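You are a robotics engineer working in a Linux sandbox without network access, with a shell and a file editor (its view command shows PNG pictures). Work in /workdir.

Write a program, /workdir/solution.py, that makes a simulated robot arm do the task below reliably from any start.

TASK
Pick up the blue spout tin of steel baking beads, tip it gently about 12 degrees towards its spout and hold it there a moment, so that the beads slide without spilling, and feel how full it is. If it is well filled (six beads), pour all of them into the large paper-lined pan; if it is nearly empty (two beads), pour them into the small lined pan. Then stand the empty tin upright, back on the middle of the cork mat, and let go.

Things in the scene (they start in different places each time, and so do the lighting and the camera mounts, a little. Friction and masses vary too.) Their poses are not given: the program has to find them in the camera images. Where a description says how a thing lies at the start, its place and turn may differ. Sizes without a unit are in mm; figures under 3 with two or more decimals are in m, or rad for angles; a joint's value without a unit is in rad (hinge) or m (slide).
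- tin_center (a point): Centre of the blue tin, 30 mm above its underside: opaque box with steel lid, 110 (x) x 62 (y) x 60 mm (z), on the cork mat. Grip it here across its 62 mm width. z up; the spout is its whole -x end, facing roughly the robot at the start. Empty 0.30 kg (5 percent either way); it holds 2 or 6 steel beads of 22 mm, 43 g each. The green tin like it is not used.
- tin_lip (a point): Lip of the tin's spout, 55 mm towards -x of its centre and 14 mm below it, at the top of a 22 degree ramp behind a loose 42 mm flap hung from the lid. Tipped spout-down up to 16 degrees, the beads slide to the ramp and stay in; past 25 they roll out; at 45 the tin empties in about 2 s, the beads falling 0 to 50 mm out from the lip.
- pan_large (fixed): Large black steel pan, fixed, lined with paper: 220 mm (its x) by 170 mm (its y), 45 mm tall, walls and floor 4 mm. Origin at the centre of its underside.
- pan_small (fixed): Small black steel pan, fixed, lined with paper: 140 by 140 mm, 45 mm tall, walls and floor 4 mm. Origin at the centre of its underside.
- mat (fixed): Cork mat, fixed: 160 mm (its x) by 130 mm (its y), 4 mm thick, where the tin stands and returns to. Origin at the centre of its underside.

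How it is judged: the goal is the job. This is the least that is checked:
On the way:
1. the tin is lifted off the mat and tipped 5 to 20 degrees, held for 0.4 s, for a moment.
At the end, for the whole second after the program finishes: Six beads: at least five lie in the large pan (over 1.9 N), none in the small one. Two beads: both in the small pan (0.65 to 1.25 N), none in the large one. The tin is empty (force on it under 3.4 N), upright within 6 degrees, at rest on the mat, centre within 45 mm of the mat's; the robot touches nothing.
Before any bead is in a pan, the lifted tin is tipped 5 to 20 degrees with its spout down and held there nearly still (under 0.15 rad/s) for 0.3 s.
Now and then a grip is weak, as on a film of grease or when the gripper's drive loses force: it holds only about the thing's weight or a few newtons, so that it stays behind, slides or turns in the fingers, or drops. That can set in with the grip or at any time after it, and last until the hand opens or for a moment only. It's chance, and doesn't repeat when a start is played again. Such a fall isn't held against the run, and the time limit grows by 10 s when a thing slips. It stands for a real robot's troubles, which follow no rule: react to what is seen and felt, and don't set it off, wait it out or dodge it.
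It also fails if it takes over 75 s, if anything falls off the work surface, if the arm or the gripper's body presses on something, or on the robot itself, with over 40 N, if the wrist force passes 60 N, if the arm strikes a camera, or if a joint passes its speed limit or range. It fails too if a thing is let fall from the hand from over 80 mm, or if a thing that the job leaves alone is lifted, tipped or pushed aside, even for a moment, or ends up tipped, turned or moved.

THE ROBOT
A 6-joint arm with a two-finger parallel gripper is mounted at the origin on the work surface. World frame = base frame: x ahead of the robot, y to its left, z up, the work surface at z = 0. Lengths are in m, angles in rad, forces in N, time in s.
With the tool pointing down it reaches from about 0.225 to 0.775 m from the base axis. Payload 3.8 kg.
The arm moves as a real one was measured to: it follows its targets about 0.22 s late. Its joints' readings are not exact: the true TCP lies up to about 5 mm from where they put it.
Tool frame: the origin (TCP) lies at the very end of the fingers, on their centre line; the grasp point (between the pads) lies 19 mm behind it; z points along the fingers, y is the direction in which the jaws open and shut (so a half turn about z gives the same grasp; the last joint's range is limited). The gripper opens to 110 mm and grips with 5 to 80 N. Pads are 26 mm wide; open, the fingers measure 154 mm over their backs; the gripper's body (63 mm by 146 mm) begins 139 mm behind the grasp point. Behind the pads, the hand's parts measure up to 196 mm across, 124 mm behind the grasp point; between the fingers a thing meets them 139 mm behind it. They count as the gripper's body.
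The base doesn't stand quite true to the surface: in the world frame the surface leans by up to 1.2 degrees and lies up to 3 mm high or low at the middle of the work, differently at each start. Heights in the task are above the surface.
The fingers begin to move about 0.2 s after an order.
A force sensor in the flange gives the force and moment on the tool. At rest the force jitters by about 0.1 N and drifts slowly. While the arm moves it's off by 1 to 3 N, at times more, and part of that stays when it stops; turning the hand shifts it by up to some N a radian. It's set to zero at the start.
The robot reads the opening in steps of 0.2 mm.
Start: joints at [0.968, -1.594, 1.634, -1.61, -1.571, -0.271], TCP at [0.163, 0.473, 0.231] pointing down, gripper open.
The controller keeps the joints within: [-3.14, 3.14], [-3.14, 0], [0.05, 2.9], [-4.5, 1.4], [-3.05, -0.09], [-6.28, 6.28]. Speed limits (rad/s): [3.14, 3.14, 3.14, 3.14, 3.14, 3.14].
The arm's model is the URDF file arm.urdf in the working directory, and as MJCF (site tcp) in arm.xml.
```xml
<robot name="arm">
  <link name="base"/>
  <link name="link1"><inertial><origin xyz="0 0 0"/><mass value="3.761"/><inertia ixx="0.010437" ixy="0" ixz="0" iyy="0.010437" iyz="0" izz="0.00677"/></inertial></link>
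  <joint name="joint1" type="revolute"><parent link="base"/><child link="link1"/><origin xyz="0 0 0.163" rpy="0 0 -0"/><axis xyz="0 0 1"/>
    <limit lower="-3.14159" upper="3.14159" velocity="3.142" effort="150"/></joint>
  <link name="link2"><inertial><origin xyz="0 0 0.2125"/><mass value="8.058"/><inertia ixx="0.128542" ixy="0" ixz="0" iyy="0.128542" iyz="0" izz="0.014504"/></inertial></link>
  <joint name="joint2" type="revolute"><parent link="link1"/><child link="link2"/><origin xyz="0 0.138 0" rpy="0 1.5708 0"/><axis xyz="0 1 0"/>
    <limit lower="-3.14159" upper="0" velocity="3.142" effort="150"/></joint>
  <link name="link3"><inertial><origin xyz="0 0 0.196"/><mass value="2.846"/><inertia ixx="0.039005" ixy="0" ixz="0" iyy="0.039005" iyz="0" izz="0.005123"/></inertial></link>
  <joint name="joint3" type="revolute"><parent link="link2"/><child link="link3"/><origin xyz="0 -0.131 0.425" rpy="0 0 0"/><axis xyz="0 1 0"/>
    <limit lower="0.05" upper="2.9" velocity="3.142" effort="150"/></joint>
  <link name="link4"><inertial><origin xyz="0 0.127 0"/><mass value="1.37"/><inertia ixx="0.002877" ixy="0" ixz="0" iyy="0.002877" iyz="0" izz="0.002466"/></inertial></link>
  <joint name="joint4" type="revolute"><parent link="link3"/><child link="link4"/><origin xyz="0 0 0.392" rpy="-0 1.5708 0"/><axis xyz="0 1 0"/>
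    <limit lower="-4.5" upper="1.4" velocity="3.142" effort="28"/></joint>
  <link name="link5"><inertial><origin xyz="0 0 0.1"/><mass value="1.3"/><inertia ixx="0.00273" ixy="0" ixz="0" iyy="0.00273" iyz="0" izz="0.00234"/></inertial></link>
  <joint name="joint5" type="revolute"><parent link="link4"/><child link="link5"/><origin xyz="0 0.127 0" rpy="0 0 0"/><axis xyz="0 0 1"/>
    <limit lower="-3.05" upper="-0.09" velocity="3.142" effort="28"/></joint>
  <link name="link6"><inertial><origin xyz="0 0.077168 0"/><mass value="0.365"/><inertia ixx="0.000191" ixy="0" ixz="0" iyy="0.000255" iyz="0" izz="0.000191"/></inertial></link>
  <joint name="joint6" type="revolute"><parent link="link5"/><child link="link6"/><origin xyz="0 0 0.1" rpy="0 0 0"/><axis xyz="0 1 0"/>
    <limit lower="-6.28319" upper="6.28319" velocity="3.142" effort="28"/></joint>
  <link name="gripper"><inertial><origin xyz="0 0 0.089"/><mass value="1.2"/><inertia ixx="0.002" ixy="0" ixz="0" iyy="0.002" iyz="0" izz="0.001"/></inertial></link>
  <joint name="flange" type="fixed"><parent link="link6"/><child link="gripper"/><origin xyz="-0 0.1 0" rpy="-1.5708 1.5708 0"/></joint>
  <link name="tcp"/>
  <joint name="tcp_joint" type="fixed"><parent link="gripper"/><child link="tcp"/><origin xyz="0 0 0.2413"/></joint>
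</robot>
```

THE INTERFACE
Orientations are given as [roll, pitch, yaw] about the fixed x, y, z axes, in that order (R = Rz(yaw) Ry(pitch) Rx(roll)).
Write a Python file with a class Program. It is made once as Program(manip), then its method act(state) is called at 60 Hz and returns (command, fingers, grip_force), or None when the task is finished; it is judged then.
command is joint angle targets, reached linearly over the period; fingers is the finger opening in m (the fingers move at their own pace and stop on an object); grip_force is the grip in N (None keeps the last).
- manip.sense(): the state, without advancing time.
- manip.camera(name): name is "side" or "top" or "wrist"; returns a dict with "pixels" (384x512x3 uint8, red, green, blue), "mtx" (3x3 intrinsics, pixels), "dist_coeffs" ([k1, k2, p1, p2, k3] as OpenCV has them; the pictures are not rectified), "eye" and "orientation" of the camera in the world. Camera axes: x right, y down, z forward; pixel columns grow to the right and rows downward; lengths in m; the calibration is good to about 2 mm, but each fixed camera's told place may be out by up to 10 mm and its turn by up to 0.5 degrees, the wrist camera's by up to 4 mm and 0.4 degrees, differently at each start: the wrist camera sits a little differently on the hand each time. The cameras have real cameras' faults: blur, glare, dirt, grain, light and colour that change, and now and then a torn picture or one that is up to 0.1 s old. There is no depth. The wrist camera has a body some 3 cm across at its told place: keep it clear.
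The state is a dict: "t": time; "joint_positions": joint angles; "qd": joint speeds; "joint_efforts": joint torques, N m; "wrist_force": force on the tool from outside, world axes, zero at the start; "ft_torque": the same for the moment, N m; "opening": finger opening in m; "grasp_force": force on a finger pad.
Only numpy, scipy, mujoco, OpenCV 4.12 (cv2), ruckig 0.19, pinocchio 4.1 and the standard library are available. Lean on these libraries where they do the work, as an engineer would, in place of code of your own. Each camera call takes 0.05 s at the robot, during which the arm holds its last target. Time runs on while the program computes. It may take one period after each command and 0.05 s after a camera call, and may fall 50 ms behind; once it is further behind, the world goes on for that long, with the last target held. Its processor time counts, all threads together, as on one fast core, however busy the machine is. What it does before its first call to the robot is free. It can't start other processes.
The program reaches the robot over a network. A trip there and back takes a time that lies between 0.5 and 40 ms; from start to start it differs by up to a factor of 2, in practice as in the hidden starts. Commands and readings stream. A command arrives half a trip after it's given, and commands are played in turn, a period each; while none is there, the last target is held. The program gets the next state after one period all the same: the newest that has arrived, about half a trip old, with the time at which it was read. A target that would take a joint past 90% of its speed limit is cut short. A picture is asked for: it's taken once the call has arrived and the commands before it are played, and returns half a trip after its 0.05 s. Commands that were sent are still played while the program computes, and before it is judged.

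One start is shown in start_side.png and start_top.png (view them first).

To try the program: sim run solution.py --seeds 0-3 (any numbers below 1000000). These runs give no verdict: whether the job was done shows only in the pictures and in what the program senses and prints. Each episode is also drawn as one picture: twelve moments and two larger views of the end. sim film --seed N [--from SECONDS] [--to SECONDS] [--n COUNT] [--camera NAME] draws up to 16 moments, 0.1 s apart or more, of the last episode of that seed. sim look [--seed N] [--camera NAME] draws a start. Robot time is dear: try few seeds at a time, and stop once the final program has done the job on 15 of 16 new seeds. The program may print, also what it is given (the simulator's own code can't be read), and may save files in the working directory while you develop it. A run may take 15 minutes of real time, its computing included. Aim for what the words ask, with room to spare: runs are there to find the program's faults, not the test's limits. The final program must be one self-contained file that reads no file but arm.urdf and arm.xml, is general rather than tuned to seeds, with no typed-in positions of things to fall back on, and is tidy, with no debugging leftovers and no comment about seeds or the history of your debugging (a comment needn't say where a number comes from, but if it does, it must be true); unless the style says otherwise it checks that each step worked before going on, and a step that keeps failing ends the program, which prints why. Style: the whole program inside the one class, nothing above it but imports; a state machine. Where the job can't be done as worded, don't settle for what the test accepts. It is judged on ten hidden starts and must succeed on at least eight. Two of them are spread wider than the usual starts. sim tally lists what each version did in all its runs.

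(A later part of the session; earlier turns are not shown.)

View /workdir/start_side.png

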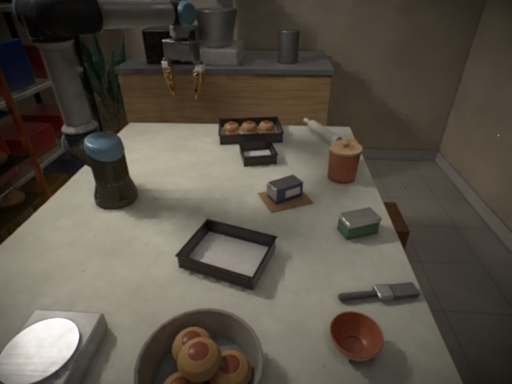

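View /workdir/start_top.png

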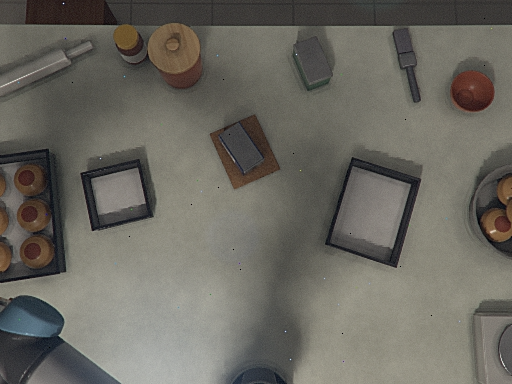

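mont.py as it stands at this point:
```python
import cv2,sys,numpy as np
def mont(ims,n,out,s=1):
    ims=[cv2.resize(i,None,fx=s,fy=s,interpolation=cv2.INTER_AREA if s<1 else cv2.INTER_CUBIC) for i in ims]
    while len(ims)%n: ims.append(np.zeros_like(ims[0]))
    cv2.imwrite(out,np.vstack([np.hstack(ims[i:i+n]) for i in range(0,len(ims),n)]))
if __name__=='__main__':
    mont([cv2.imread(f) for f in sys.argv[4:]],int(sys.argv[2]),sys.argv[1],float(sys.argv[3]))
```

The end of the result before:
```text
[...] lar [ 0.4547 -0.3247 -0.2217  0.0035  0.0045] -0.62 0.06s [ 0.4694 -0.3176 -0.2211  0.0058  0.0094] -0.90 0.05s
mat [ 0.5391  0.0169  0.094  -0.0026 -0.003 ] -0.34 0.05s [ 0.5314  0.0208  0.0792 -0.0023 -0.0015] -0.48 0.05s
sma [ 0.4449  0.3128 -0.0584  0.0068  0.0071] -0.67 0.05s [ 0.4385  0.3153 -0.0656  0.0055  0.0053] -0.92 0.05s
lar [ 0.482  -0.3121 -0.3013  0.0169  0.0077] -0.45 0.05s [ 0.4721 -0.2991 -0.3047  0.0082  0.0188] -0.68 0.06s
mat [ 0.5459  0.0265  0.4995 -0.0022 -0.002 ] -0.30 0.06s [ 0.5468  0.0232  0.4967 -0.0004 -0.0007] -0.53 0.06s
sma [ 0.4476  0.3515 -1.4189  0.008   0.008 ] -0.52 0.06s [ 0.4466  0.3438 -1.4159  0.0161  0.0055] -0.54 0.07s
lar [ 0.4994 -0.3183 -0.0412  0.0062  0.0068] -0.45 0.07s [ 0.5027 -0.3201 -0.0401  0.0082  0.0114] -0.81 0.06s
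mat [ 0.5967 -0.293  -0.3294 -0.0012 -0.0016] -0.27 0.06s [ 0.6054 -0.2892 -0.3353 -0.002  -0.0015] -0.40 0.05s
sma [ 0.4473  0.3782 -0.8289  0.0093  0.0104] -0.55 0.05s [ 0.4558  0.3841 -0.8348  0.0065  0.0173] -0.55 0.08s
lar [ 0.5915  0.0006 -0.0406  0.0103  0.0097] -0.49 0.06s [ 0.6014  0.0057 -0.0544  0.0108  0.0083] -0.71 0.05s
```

```bash
cd /workdir; cat > p_vision.txt <<'E'
    # ------------------------------------------------------------------ vision

    def picture(self, name, count=1):
        """A rectified picture (the median of `count`) with its camera's pose."""
        shots = [self.manip.camera(name) for _ in range(count)]
        shot = shots[-1]
        pixels = np.sort([s["pixels"] for s in shots], axis=0)[count // 2]
        pixels = cv2.undistort(pixels, shot["mtx"], shot["dist_coeffs"])
        log = np.log(cv2.GaussianBlur(pixels.astype(np.float32), (0, 0), 1.0) + 8)
        return SimpleNamespace(
            mtx=shot["mtx"], pose=self.pose(shot["eye"], *shot["orientation"][::-1]), log=log,
            dark=-log.mean(2), warm=log @ np.float32([1, -0.5, -0.5]))

    @staticmethod
    def project(view, points):
        pixels = (points - view.pose[:3, 3]) @ (view.pose[:3, :3] @ view.mtx.T)
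        return (pixels[..., :2] / pixels[..., 2:]).astype(np.float32)

    @staticmethod
    def sample(image, pixels):
        values = cv2.remap(image, pixels.reshape(len(pixels), -1, 2), None, cv2.INTER_LINEAR,
                           borderMode=cv2.BORDER_REPLICATE)
        return values.reshape(pixels.shape[:-1] + image.shape[2:])

    @staticmethod
    def outline(size, count=10, span=0.9):
        """Points on the +x, -x, +y and -y sides of a rectangle, shape (4, count, 3)."""
        along, half = np.linspace(-span, span, count) / 2, np.full(count, 0.5)
        sides = [(half, along), (-half, along), (along, half), (along, -half)]
        return np.array([np.c_[x * size[0], y * size[1], 0 * x] for x, y in sides])

    @staticmethod
    def maximise(score, centre, spread, size=25, rounds=80):
        """The best parameters within centre +- spread, and their score."""
        centre, spread = np.asarray(centre), np.asarray(spread)
        best = differential_evolution(
            lambda x: -score(x.T), np.c_[centre - spread, centre + spread], x0=centre,
            popsize=size, maxiter=rounds, recombination=0.9, tol=0.002, polish=False,
            vectorized=True, updating="deferred", rng=0)
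        return best.x, -best.fun

    def search_table(self, view, name):
        """Rough pose of the mat or a pan's rim anywhere within reach, and its score."""
        cell, margin = 0.005, 32
        size, height = self.OUTLINES[name]
        xs, ys = np.arange(0.15, 0.95, cell), np.arange(-0.65, 0.65, cell)
        grid = self.project(view, np.stack(np.meshgrid(xs, ys, height, indexing="ij"), -1)[:, :, 0])

        def side_means(maps, size, yaw):
            points = self.apply(self.pose((0, 0, 0), yaw), self.outline(size))
            shifts = np.rint(points[..., :2] / cell).astype(int) + margin
            return np.array([sum(m[i:i + len(xs), j:j + len(ys)] for i, j in side) / len(side)
                             for m, side in zip((np.pad(m, margin) for m in maps), shifts)])

        def cork_edges(yaw):
            c, s = np.float32([np.cos(yaw), np.sin(yaw)])
            u, v = c * plan[0] + s * plan[1], c * plan[1] - s * plan[0]
            maps = [np.clip((inward - 1.5 * abs(along)) / 0.04, 0, 1)
                    for inward, along in ((-u, v), (u, v), (-v, u), (v, u))]
            return side_means(maps, size, yaw).mean(0)

        def dark_ring(yaw):
            ring = side_means([plan] * 4, size - 0.012, yaw)
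            inside = side_means([plan] * 4, size - 0.078, yaw)
            return (ring.mean(0) + ring.min(0)) / 2 - inside.mean(0)

        if name == "mat":
            plan, score = np.gradient(self.sample(view.warm, grid)), cork_edges
        else:
            thin = cv2.morphologyEx(view.dark, cv2.MORPH_TOPHAT, np.ones((19, 19), np.uint8))
            plan, score = self.sample(np.minimum(thin, 1), grid), dark_ring
        yaws = np.radians(np.arange(-90, 90, 5))
        scores = np.array([score(yaw) for yaw in yaws])
        k, i, j = np.unravel_index(scores.argmax(), scores.shape)
        return self.pose((xs[i], ys[j], height), yaws[k]), scores.max()

    def fit_outline(self, views, name):
        """Refined pose of the mat or a pan's rim, and the share of its outline that is seen."""
        size = self.OUTLINES[name][0]
        inner, outer = (self.outline(size + d, 12).reshape(-1, 3) for d in (-0.003, 0.003))

        def contrast(x):
            poses = self.pose(x[:, :3], x[:, 3])
            steps = []
            for view in views:
                image = view.warm if name == "mat" else view.dark
                a, b = (self.sample(image, self.project(view, self.apply(poses, points)))
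                        for points in (inner, outer))
                steps.append(np.tanh(2 * (a - b)))
            return np.hstack(steps)

        rough = self.places[name]
        x, _ = self.maximise(lambda x: contrast(x).mean(1), [*rough[:3, 3], self.angles(rough)[0]],
                             [0.03, 0.03, 0.02, 0.15], size=50)
        return self.pose(x[:3], x[3]), np.mean(contrast(x[None]) > 0.08)

    def tin_scorer(self, views, blur):
        """A function that rates tin poses by the edges and the blue sides seen in the views."""
        corners = np.array(list(product((-1, 1), repeat=3)))
        ends = np.array([(i, j) for i, j in combinations(range(8), 2)
                         if np.sum(corners[i] != corners[j]) == 1])
        normals = np.vstack([np.eye(3), -np.eye(3)])
        borders = (normals @ corners[ends].mean(1).T > 0.5).astype(float)
        along = np.float32(np.linspace(0.08, 0.92, 7))[:, None]
        paint = self.TIN_HALF * [(x, y, z) for y in (1, -1)
                                 for x in (-0.8, 0.8) for z in (-0.6, 0, 0.6)]
        fields = []
        for view in views:
            channels = np.dstack([view.dark, 1.5 * (view.log + view.dark[..., None])])
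            gy, gx = np.gradient(channels, axis=(0, 1))
            strength = np.sqrt((gx * gx + gy * gy).sum(2)) + 1e-6
            scale = strength * (cv2.dilate(strength, np.ones((5, 5), np.uint8)) + 0.02)
            # Edge directions as doubled angles, so that either polarity counts alike.
            edges = np.dstack([(gx * gx - gy * gy).sum(2), (2 * gx * gy).sum(2)]) / scale[..., None]
            edges = (edges + cv2.GaussianBlur(edges, (0, 0), blur)) / 2
            blue = view.log[..., 2] - view.log[..., :2].mean(2)
            fields.append((edges, np.clip((blue - np.median(blue)) / 0.3, 0, 1)))

        def score(poses):
            total = 0
            for view, (edges, blue) in zip(views, fields):
                eye = np.einsum("ni,nij->nj", view.pose[:3, 3] - poses[:, :3, 3], poses[:, :3, :3])
                facing = eye @ normals.T - np.tile(self.TIN_HALF, 2)
                facing /= np.linalg.norm(eye, axis=1, keepdims=True)
                pixels = self.project(view, self.apply(poses, corners * self.TIN_HALF))
                first, run = pixels[:, ends[:, 0]], pixels[:, ends[:, 1]] - pixels[:, ends[:, 0]]
                seen = self.sample(edges, first[:, :, None] + along * run[:, :, None]).mean(2)
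                angle = 2 * np.arctan2(run[..., 1], run[..., 0])
                match = -seen[..., 0] * np.cos(angle) - seen[..., 1] * np.sin(angle)
                weight = np.minimum(np.clip(facing / 0.2, 0, 1) @ borders, 1)
                weight *= np.linalg.norm(run, axis=2)
                colour = self.sample(blue, self.project(view, self.apply(poses, paint)))
                colour = colour.reshape(len(poses), 2, -1).mean(2)
                total += (match * weight).sum(1) / weight.sum(1)
                total += 0.2 * (colour * np.clip(facing[:, [1, 4]] / 0.2, 0, 1)).sum(1)
            return total / len(views)

        return score

    def map_clutter(self, view):
        """Distance from each pixel of the top view to the nearest thing to be left alone, in m."""
        colour = cv2.GaussianBlur(view.log + view.dark[..., None], (0, 0), 1.3)
        gy, gx = np.gradient(colour, axis=(0, 1))
        clutter = (np.sqrt((gx * gx + gy * gy).sum(2)) > 0.018).astype(np.uint8)
        for name, place in self.places.items():
            ring = self.apply(place, self.outline(self.OUTLINES[name][0] + 0.035, 2, 1).reshape(-1, 3))
            solid = np.vstack([ring * (1, 1, 0) + (0, 0, z) for z in (0, 0.05)])
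            cv2.fillConvexPoly(clutter, cv2.convexHull(np.int32(self.project(view, solid).round())), 0)
        _, labels, stats, _ = cv2.connectedComponentsWithStats(clutter)
        clutter[stats[labels, cv2.CC_STAT_AREA] < 50] = 0
        return cv2.distanceTransform(1 - clutter, cv2.DIST_L2, 5) * float(view.pose[2, 3] / view.mtx[0, 0])

E
cat > p_motion.txt <<'E'
    # ------------------------------------------------------------------ geometry

    @staticmethod
    def pose(position, yaw=0.0, pitch=0.0, roll=0.0):
        """A 4x4 transform, or a stack of them for stacked arguments."""
        position = np.asarray(position, float)
        angles = np.stack(np.broadcast_arrays(yaw, pitch, roll), -1)
        result = np.tile(np.eye(4), position.shape[:-1] + (1, 1))
        result[..., :3, :3] = Rotation.from_euler("ZYX", angles).as_matrix()
        result[..., :3, 3] = position
        return result

    @staticmethod
    def angles(pose):
        """Yaw, pitch and roll. A tin's pitch is negative when its spout is down."""
        return Rotation.from_matrix(pose[:3, :3]).as_euler("ZYX")

    @staticmethod
    def apply(pose, points):
        return points @ np.swapaxes(pose[..., :3, :3], -1, -2) + pose[..., None, :3, 3]

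    def raised(self, pose, height):
        return self.pose((0, 0, height)) @ pose

    @staticmethod
    def line(start, goal, bow=(0, 0, 0)):
        """A path from pose to pose as a function on 0..1, displaced by `bow` at its middle."""
        turn = Rotation.from_matrix(goal[:3, :3] @ start[:3, :3].T).as_rotvec()

        def path(s):
            pose = (1 - s) * start + s * goal
            pose[:3, 3] += 4 * s * (1 - s) * np.asarray(bow)
            pose[:3, :3] = Rotation.from_rotvec(s * turn).as_matrix() @ start[:3, :3]
            return pose

        return path

    def tool(self, joints=None):
        """Tool pose at the given joint angles, by default the commanded ones."""
        self.data.qpos[:] = self.command if joints is None else joints
        mujoco.mj_kinematics(self.model, self.data)
        pose = np.eye(4)
        pose[:3, :3], pose[:3, 3] = self.data.site_xmat[0].reshape(3, 3), self.data.site_xpos[0]
        return pose

    def solve(self, goal, joints):
        """Joint angles near `joints` for a tool pose; None if there are none in range."""
        jacobian = np.zeros((6, 6))
        for _ in range(40):
            now = self.tool(joints)
            error = np.r_[goal[:3, 3] - now[:3, 3], cv2.Rodrigues(goal[:3, :3] @ now[:3, :3].T)[0][:, 0]]
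            if abs(error).max() < 2e-5:
                low, high = self.JOINT_RANGE.T
                return joints if np.all((joints > low + 0.1) & (joints < high - 0.1)) else None
            mujoco.mj_comPos(self.model, self.data)
            mujoco.mj_jacSite(self.model, self.data, jacobian[:3], jacobian[3:], 0)
            step = np.linalg.solve(jacobian.T @ jacobian + 1e-6 * np.eye(6), jacobian.T @ error)
            joints = joints + step * min(1.0, 0.3 / abs(step).max())
        return None

E
cat > probe3_head.txt <<'E'
from itertools import combinations, product
from types import SimpleNamespace
import cv2, mujoco, ruckig, pickle
import numpy as np
from scipy.optimize import differential_evolution
from scipy.spatial.transform import Rotation
class Program:
    OUTLINES={"mat":(np.array([.16,.13]),.004),"large pan":(np.array([.2275,.1775]),.045),"small pan":(np.array([.1475,.1475]),.045)}
    TIN_HALF=np.array([.055,.031,.03])
    JOINT_RANGE=np.array([[-3.14, 3.14], [-3.14, 0], [0.05, 2.9], [-4.5, 1.4], [-3.05, -0.09], [-6.28, 6.28]])
    def __init__(s,m):
        s.manip=m; s.model=mujoco.MjModel.from_xml_path('arm.xml'); s.data=mujoco.MjData(s.model); s.g=s.run(); s.f=.11; s.log=[]; s.tag='';s.pics=[]
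    def act(s,st):
        s.st=st
        try: next(s.g)
        except StopIteration:
            pickle.dump(dict(log=s.log,pics=s.pics,places=s.places),open('/workdir/data/f_%.2f_%.2f.pkl'%tuple(s.places['mat'][:2,3]),'wb'));return None
        s.log.append((s.tag,st,s.command))
        return s.command,s.f,30
    def follow(s,path,T,tag,wait=.5):
        s.tag=tag+'_m'
        for u in np.linspace(0,1,int(T*60)):
            s.command=s.solve(path(10*u**3-15*u**4+6*u**5),s.command);yield
        s.tag=tag
        for _ in range(int(wait*60)):yield
        s.pics.append((tag,s.manip.camera('wrist'),s.manip.sense()))
    def go(s,goal,T,tag,wait=.5): yield from s.follow(s.line(s.tool(),goal),T,tag,wait)
    def run(s):
        np.set_printoptions(precision=4,suppress=True,linewidth=160)
        s.command=s.st['joint_positions'];top=s.picture('top',3);P=s.pose
        s.places={k:s.search_table(top,k)[0] for k in s.OUTLINES}
        G=P((0,0,-.019),0,np.pi);LOOK=P((-.025,0,.22),0,np.pi)
        for k in ('large pan','mat'):
            c=s.places[k][:3,3]*(1,1,0);yaw=np.arctan2(c[1],c[0]);views=[]
            for r in ((-.4,.4,0) if k=='mat' else (0,)):
                yield from s.go(P(c,yaw,0,r)@LOOK,1.6,'look'+k);views.append(s.picture('wrist'))
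            s.places[k],q=s.fit_outline(views,k);print(k,s.places[k][:3,3],q)
        mat=s.places['mat'];sc=s.tin_scorer(views,4)
        x,q=s.maximise(lambda x:sc(P(x[:,:3],x[:,3])),[*(mat[:3,3]+(0,0,.03)),0],[.06,.06,.008,1.57],size=50);print('tin',x,q)
        tin=P(x[:3],x[3])
        yield from s.go(s.raised(tin,.08)@G,1.2,'above',0)
        yield from s.go(tin@G,1.2,'down',1)
        s.f=0;yield from s.go(tin@G,1,'grip',1)
        yield from s.go(s.raised(tin,.008)@G,.8,'lift1',1.2)
        yield from s.go(s.raised(tin,.03)@G,.8,'lift2',1.2)
        yield from s.go(s.raised(tin,.03)@P((0,0,0),0,-.21)@G,1.6,'tip',1.5)
        yield from s.go(s.raised(tin,.03)@G,1.2,'untip',1.2)
        yield from s.go(s.raised(tin,.07)@G,.8,'lift3',.2)
        pan=s.places['large pan'];py=s.angles(pan)[0];pan=P(pan[:3,3],py)
        def pour(u):
            a=u*.82;T=P((0,0,0),0,-a);T[2,3]=.012+.055*np.sin(a)+.03*np.cos(a);T[0,3]=.05*min(1,1-(1-u)**3);return pan@T@G
        yield from s.go(pour(0),2.8,'carry',.8)
        yield from s.follow(lambda u:pour(u*.35),1.2,'pour1',.8)
        yield from s.follow(lambda u:pour(.35+u*.65),2.5,'pour2',2.5)
        yield from s.follow(lambda u:pour(1-u),1.8,'unpour',.5)
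        yield from s.go(s.raised(tin,.07)@G,2,'back',.2)
        yield from s.go(s.raised(tin,.004)@G,1.2,'low',1.2)
        yield from s.go(s.raised(tin,-.001)@G,1.5,'touch',.6)
        s.f=.11;yield from s.go(s.tool(),.8,'open',1)
        yield from s.go(s.raised(tin,.2)@G,1,'up',0)
        yield from s.go(P(pan[:3,3]*(1,1,0),py)@LOOK,1.5,'beads')
E
cat probe3_head.txt p_vision.txt p_motion.txt > probe3.py; sim run probe3.py --seeds 0-3
```

```text
seed 0: ran (53.16 s, 0.43 s of it while the program computed)
  peaks (forces smoothed over 0.04 s; joint_speed as a share of its limit): {'wrist_N': 18.84, 'joint_speed': 0.49}
  printed:
    large pan [0.592  0.0005 0.0488] 0.9791666666666666
    mat [ 0.5963 -0.2919  0.0028] 0.7291666666666666
    tin [ 0.586  -0.2846  0.0367 -0.1508] 0.568557122977151
seed 1: ran (53.18 s, 0.46 s of it while the program computed)
  peaks (forces smoothed over 0.04 s; joint_speed as a share of its limit): {'wrist_N': 29.69, 'joint_speed': 0.42}
  printed:
    large pan [0.5707 0.1946 0.0453] 0.9166666666666666
    mat [ 0.4497 -0.1822  0.0037] 0.8958333333333334
    tin [ 0.4583 -0.1882  0.0377 -0.42  ] 0.5568920144955122
seed 2: ran (52.92 s, 0.46 s of it while the program computed)
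  peaks (forces smoothed over 0.04 s; joint_speed as a share of its limit): {'wrist_N': 27.4, 'joint_speed': 0.86}
  printed:
    large pan [ 0.4538 -0.3239  0.0385] 0.9375
    mat [0.4695 0.0313 0.0016] 0.8402777777777778
    tin [ 0.472   0.0273  0.0383 -0.4803] 0.5751773661489914
seed 3: ran (53.19 s, 0.47 s of it while the program computed)
  peaks (forces smoothed over 0.04 s; joint_speed as a share of its limit): {'wrist_N': 55.07, 'joint_speed': 0.85}
  printed:
    large pan [ 0.499  -0.318   0.0429] 0.9166666666666666
    mat [0.5449 0.0263 0.002 ] 0.7847222222222222
    tin [0.5321 0.023  0.036  0.5459] 0.5548852012667936
seed 0 drawn, picture: /workdir/pics/film_12_0.png
seed 1 drawn, picture: /workdir/pics/film_12_1.png
seed 2 drawn, picture: /workdir/pics/film_12_2.png
seed 3 drawn, picture: /workdir/pics/film_12_3.png
4 run
```

```bash
cd /workdir; cat > ana.py <<'E'
import pickle,glob,numpy as np,cv2
from mont import mont
np.set_printoptions(precision=3,suppress=True,linewidth=160,sign=' ')
ims=[];pl=[]
for f in sorted(glob.glob('data/f_*')):
    d=pickle.load(open(f,'rb'));print(f);L=d['log'];ref=None
    for tag in ('down','grip','lift1','lift2','tip','untip','carry','pour1','pour2','low','touch','open'):
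        S=[s for t,s,_ in L if t==tag][-25:];W=np.array([np.r_[s['wrist_force'],s['ft_torque']] for s in S])
        if ref is None: ref=W.mean(0)
        print('%6s'%tag,W.mean(0)-ref,W.std(0)[[2,4]],'%.4f %.1f'%(S[-1]['opening'],S[-1]['grasp_force']))
    for t,p,_ in d['pics']:
        if t in('lookmat','grip','tip','pour2','low','beads'):ims.append(p['pixels'][...,::-1])
    im=np.full((400,2000,3),255,np.uint8);T=np.array([s['t'] for _,s,_ in L]);F=np.array([s['wrist_force'] for _,s,_ in L])
    for v in range(-8,5):cv2.line(im,(0,130-v*30),(2000,130-v*30),(220,220,220) if v else (0,0,0))
    for k,c in enumerate(((0,0,255),(0,160,0),(255,0,0))):cv2.polylines(im,[np.int32(np.c_[T*37,130-F[:,k]*30])],False,c)
    for i in range(1,len(L)):
        if L[i][0]!=L[i-1][0] and L[i][0].endswith('_m'):cv2.line(im,(int(T[i]*37),0),(int(T[i]*37),400),(180,180,180));cv2.putText(im,L[i][0][:-2],(int(T[i]*37),390),0,.4,(0,0,0))
    pl.append(im)
mont(ims,4,'m1.png',.8);mont(pl,1,'m2.png')
E
python3 ana.py
```

View /workdir/m1.png

View /workdir/m2.png

View /workdir/pics/film_12_3.png

```text
data/f_0.45_-0.18.pkl
  down [ 0.  0.  0.  0.  0.  0.] [ 0.127  0.006] 0.1100 0.0
  grip [ 0.139 -0.027 -0.54  -0.138  0.046 -0.023] [ 0.117  0.006] 0.0605 30.0
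 lift1 [-0.185 -0.42  -6.582 -0.014  0.049  0.009] [ 0.158  0.008] 0.0605 30.0
 lift2 [ 0.324 -0.774 -6.925 -0.018  0.042  0.008] [ 0.115  0.007] 0.0605 30.0
   tip [-0.492 -0.015 -7.477  0.352  0.893 -0.002] [ 0.097  0.008] 0.0605 30.0
 untip [ 0.028 -0.136 -6.738 -0.025  0.022  0.003] [ 0.081  0.007] 0.0605 30.0
 carry [ 1.512 -2.161 -6.282 -0.017 -0.001 -0.023] [ 0.136  0.006] 0.0605 30.0
 pour1 [-0.422 -1.7   -7.769  0.106  1.276 -0.022] [ 0.126  0.008] 0.0605 30.0
 pour2 [-0.832 -1.668 -7.987  0.228  2.663 -0.028] [ 0.116  0.006] 0.0605 30.0
   low [ 0.808 -0.498 -3.869 -0.021  0.004  0.001] [ 0.11   0.007] 0.0605 30.0
 touch [-9.538  8.84  25.391  2.485  3.32  -0.086] [ 0.264  0.031] 0.0605 30.1
  open [ 0.161 -0.627 -0.6   -0.011 -0.01   0.008] [ 0.103  0.005] 0.1100 0.0
data/f_0.47_0.03.pkl
  down [ 0.  0.  0.  0.  0.  0.] [ 0.129  0.007] 0.1100 0.0
  grip [-0.196  0.116 -0.112  0.08   0.073  0.029] [ 0.091  0.004] 0.0605 30.0
 lift1 [ 0.258  0.333 -4.594  0.014  0.034 -0.001] [ 0.099  0.005] 0.0605 30.0
 lift2 [-0.274  0.788 -4.469  0.013  0.032  0.01 ] [ 0.093  0.01 ] 0.0605 30.0
   tip [-0.161  0.701 -4.641  0.358  0.702  0.023] [ 0.102  0.008] 0.0605 30.0
 untip [ 0.232  0.46  -3.94  -0.003 -0.015 -0.003] [ 0.093  0.008] 0.0605 30.0
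 carry [ 0.021  0.121 -4.073 -0.003  0.004  0.007] [ 0.128  0.006] 0.0605 30.0
 pour1 [ 0.161  0.517 -4.821  0.216  1.078  0.029] [ 0.112  0.006] 0.0605 30.0
 pour2 [-0.309  0.083 -4.682  0.533  2.59   0.063] [ 0.108  0.008] 0.0605 30.0
   low [ 0.01   0.329 -3.177  0.004 -0.001  0.001] [ 0.113  0.006] 0.0605 30.0
 touch [-13.603   0.838  23.27    0.522   4.196   0.013] [ 0.199  0.037] 0.0605 30.0
  open [ 0.234  0.25  -0.164 -0.003  0.001 -0.003] [ 0.103  0.007] 0.1100 0.0
data/f_0.54_0.03.pkl
  down [ 0.  0.  0.  0.  0.  0.] [ 0.127  0.007] 0.1100 0.0
  grip [-0.839  1.091  1.045  0.257  0.256 -0.019] [ 0.157  0.035] 0.0605 30.0
 lift1 [-0.036 -0.248 -3.993 -0.017 -0.025 -0.003] [ 0.115  0.008] 0.0605 30.0
 lift2 [ 0.595 -0.071 -4.391 -0.018 -0.019 -0.   ] [ 0.112  0.005] 0.0605 30.0
   tip [ 0.428 -0.417 -3.402 -0.418  0.645 -0.009] [ 0.134  0.007] 0.0605 30.0
 untip [ 0.142  0.228 -3.964 -0.01  -0.008 -0.005] [ 0.117  0.009] 0.0605 30.0
 carry [ 0.618 -0.7   -3.409 -0.014  0.006 -0.   ] [ 0.12   0.008] 0.0605 30.0
 pour1 [-0.181 -1.298 -3.405  0.023  1.074  0.006] [ 0.116  0.029] 0.0605 30.0
 pour2 [-0.298 -1.251 -2.216  0.082  2.646 -0.008] [ 0.125  0.007] 0.0605 30.0
   low [-11.443  -3.959  15.965  -1.097   3.092   0.02 ] [ 0.087  0.007] 0.0605 30.0
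 touch [-22.73   -0.235  48.019   0.195   7.338   0.107] [ 0.99   0.135] 0.0605 29.9
  open [ 0.43   0.011  0.139 -0.002 -0.008 -0.001] [ 0.086  0.007] 0.1100 0.0
data/f_0.60_-0.29.pkl
  down [ 0.  0.  0.  0.  0.  0.] [ 0.111  0.008] 0.1100 0.0
  grip [-0.104  0.401  0.3    0.203 -0.024  0.017] [ 0.093  0.006] 0.0605 30.0
 lift1 [-0.505  0.022 -6.162  0.009  0.053 -0.003] [ 0.112  0.007] 0.0605 30.0
 lift2 [-0.332 -0.292 -6.154  0.001  0.043 -0.002] [ 0.118  0.006] 0.0605 30.0
   tip [-0.362  0.326 -4.007  0.135  0.932 -0.049] [ 0.1    0.007] 0.0605 30.0
 untip [-0.099 -0.277 -6.067 -0.004  0.012  0.001] [ 0.107  0.006] 0.0605 30.0
 carry [-0.465  0.645 -6.231  0.037  0.01  -0.01 ] [ 0.117  0.008] 0.0605 30.0
 pour1 [-0.916  0.975 -3.158  0.07   1.264 -0.079] [ 0.116  0.007] 0.0605 30.0
 pour2 [-2.597  1.039  3.78   0.135  2.589 -0.204] [ 0.131  0.008] 0.0605 30.0
   low [-0.661  0.135 -3.023  0.007  0.026 -0.008] [ 0.109  0.007] 0.0605 30.0
 touch [-9.074  4.669 15.894  1.768  2.684  0.016] [ 0.122  0.019] 0.0605 30.0
  open [-0.595  0.187 -0.089  0.009  0.02  -0.006] [ 0.113  0.005] 0.1100 0.0
```

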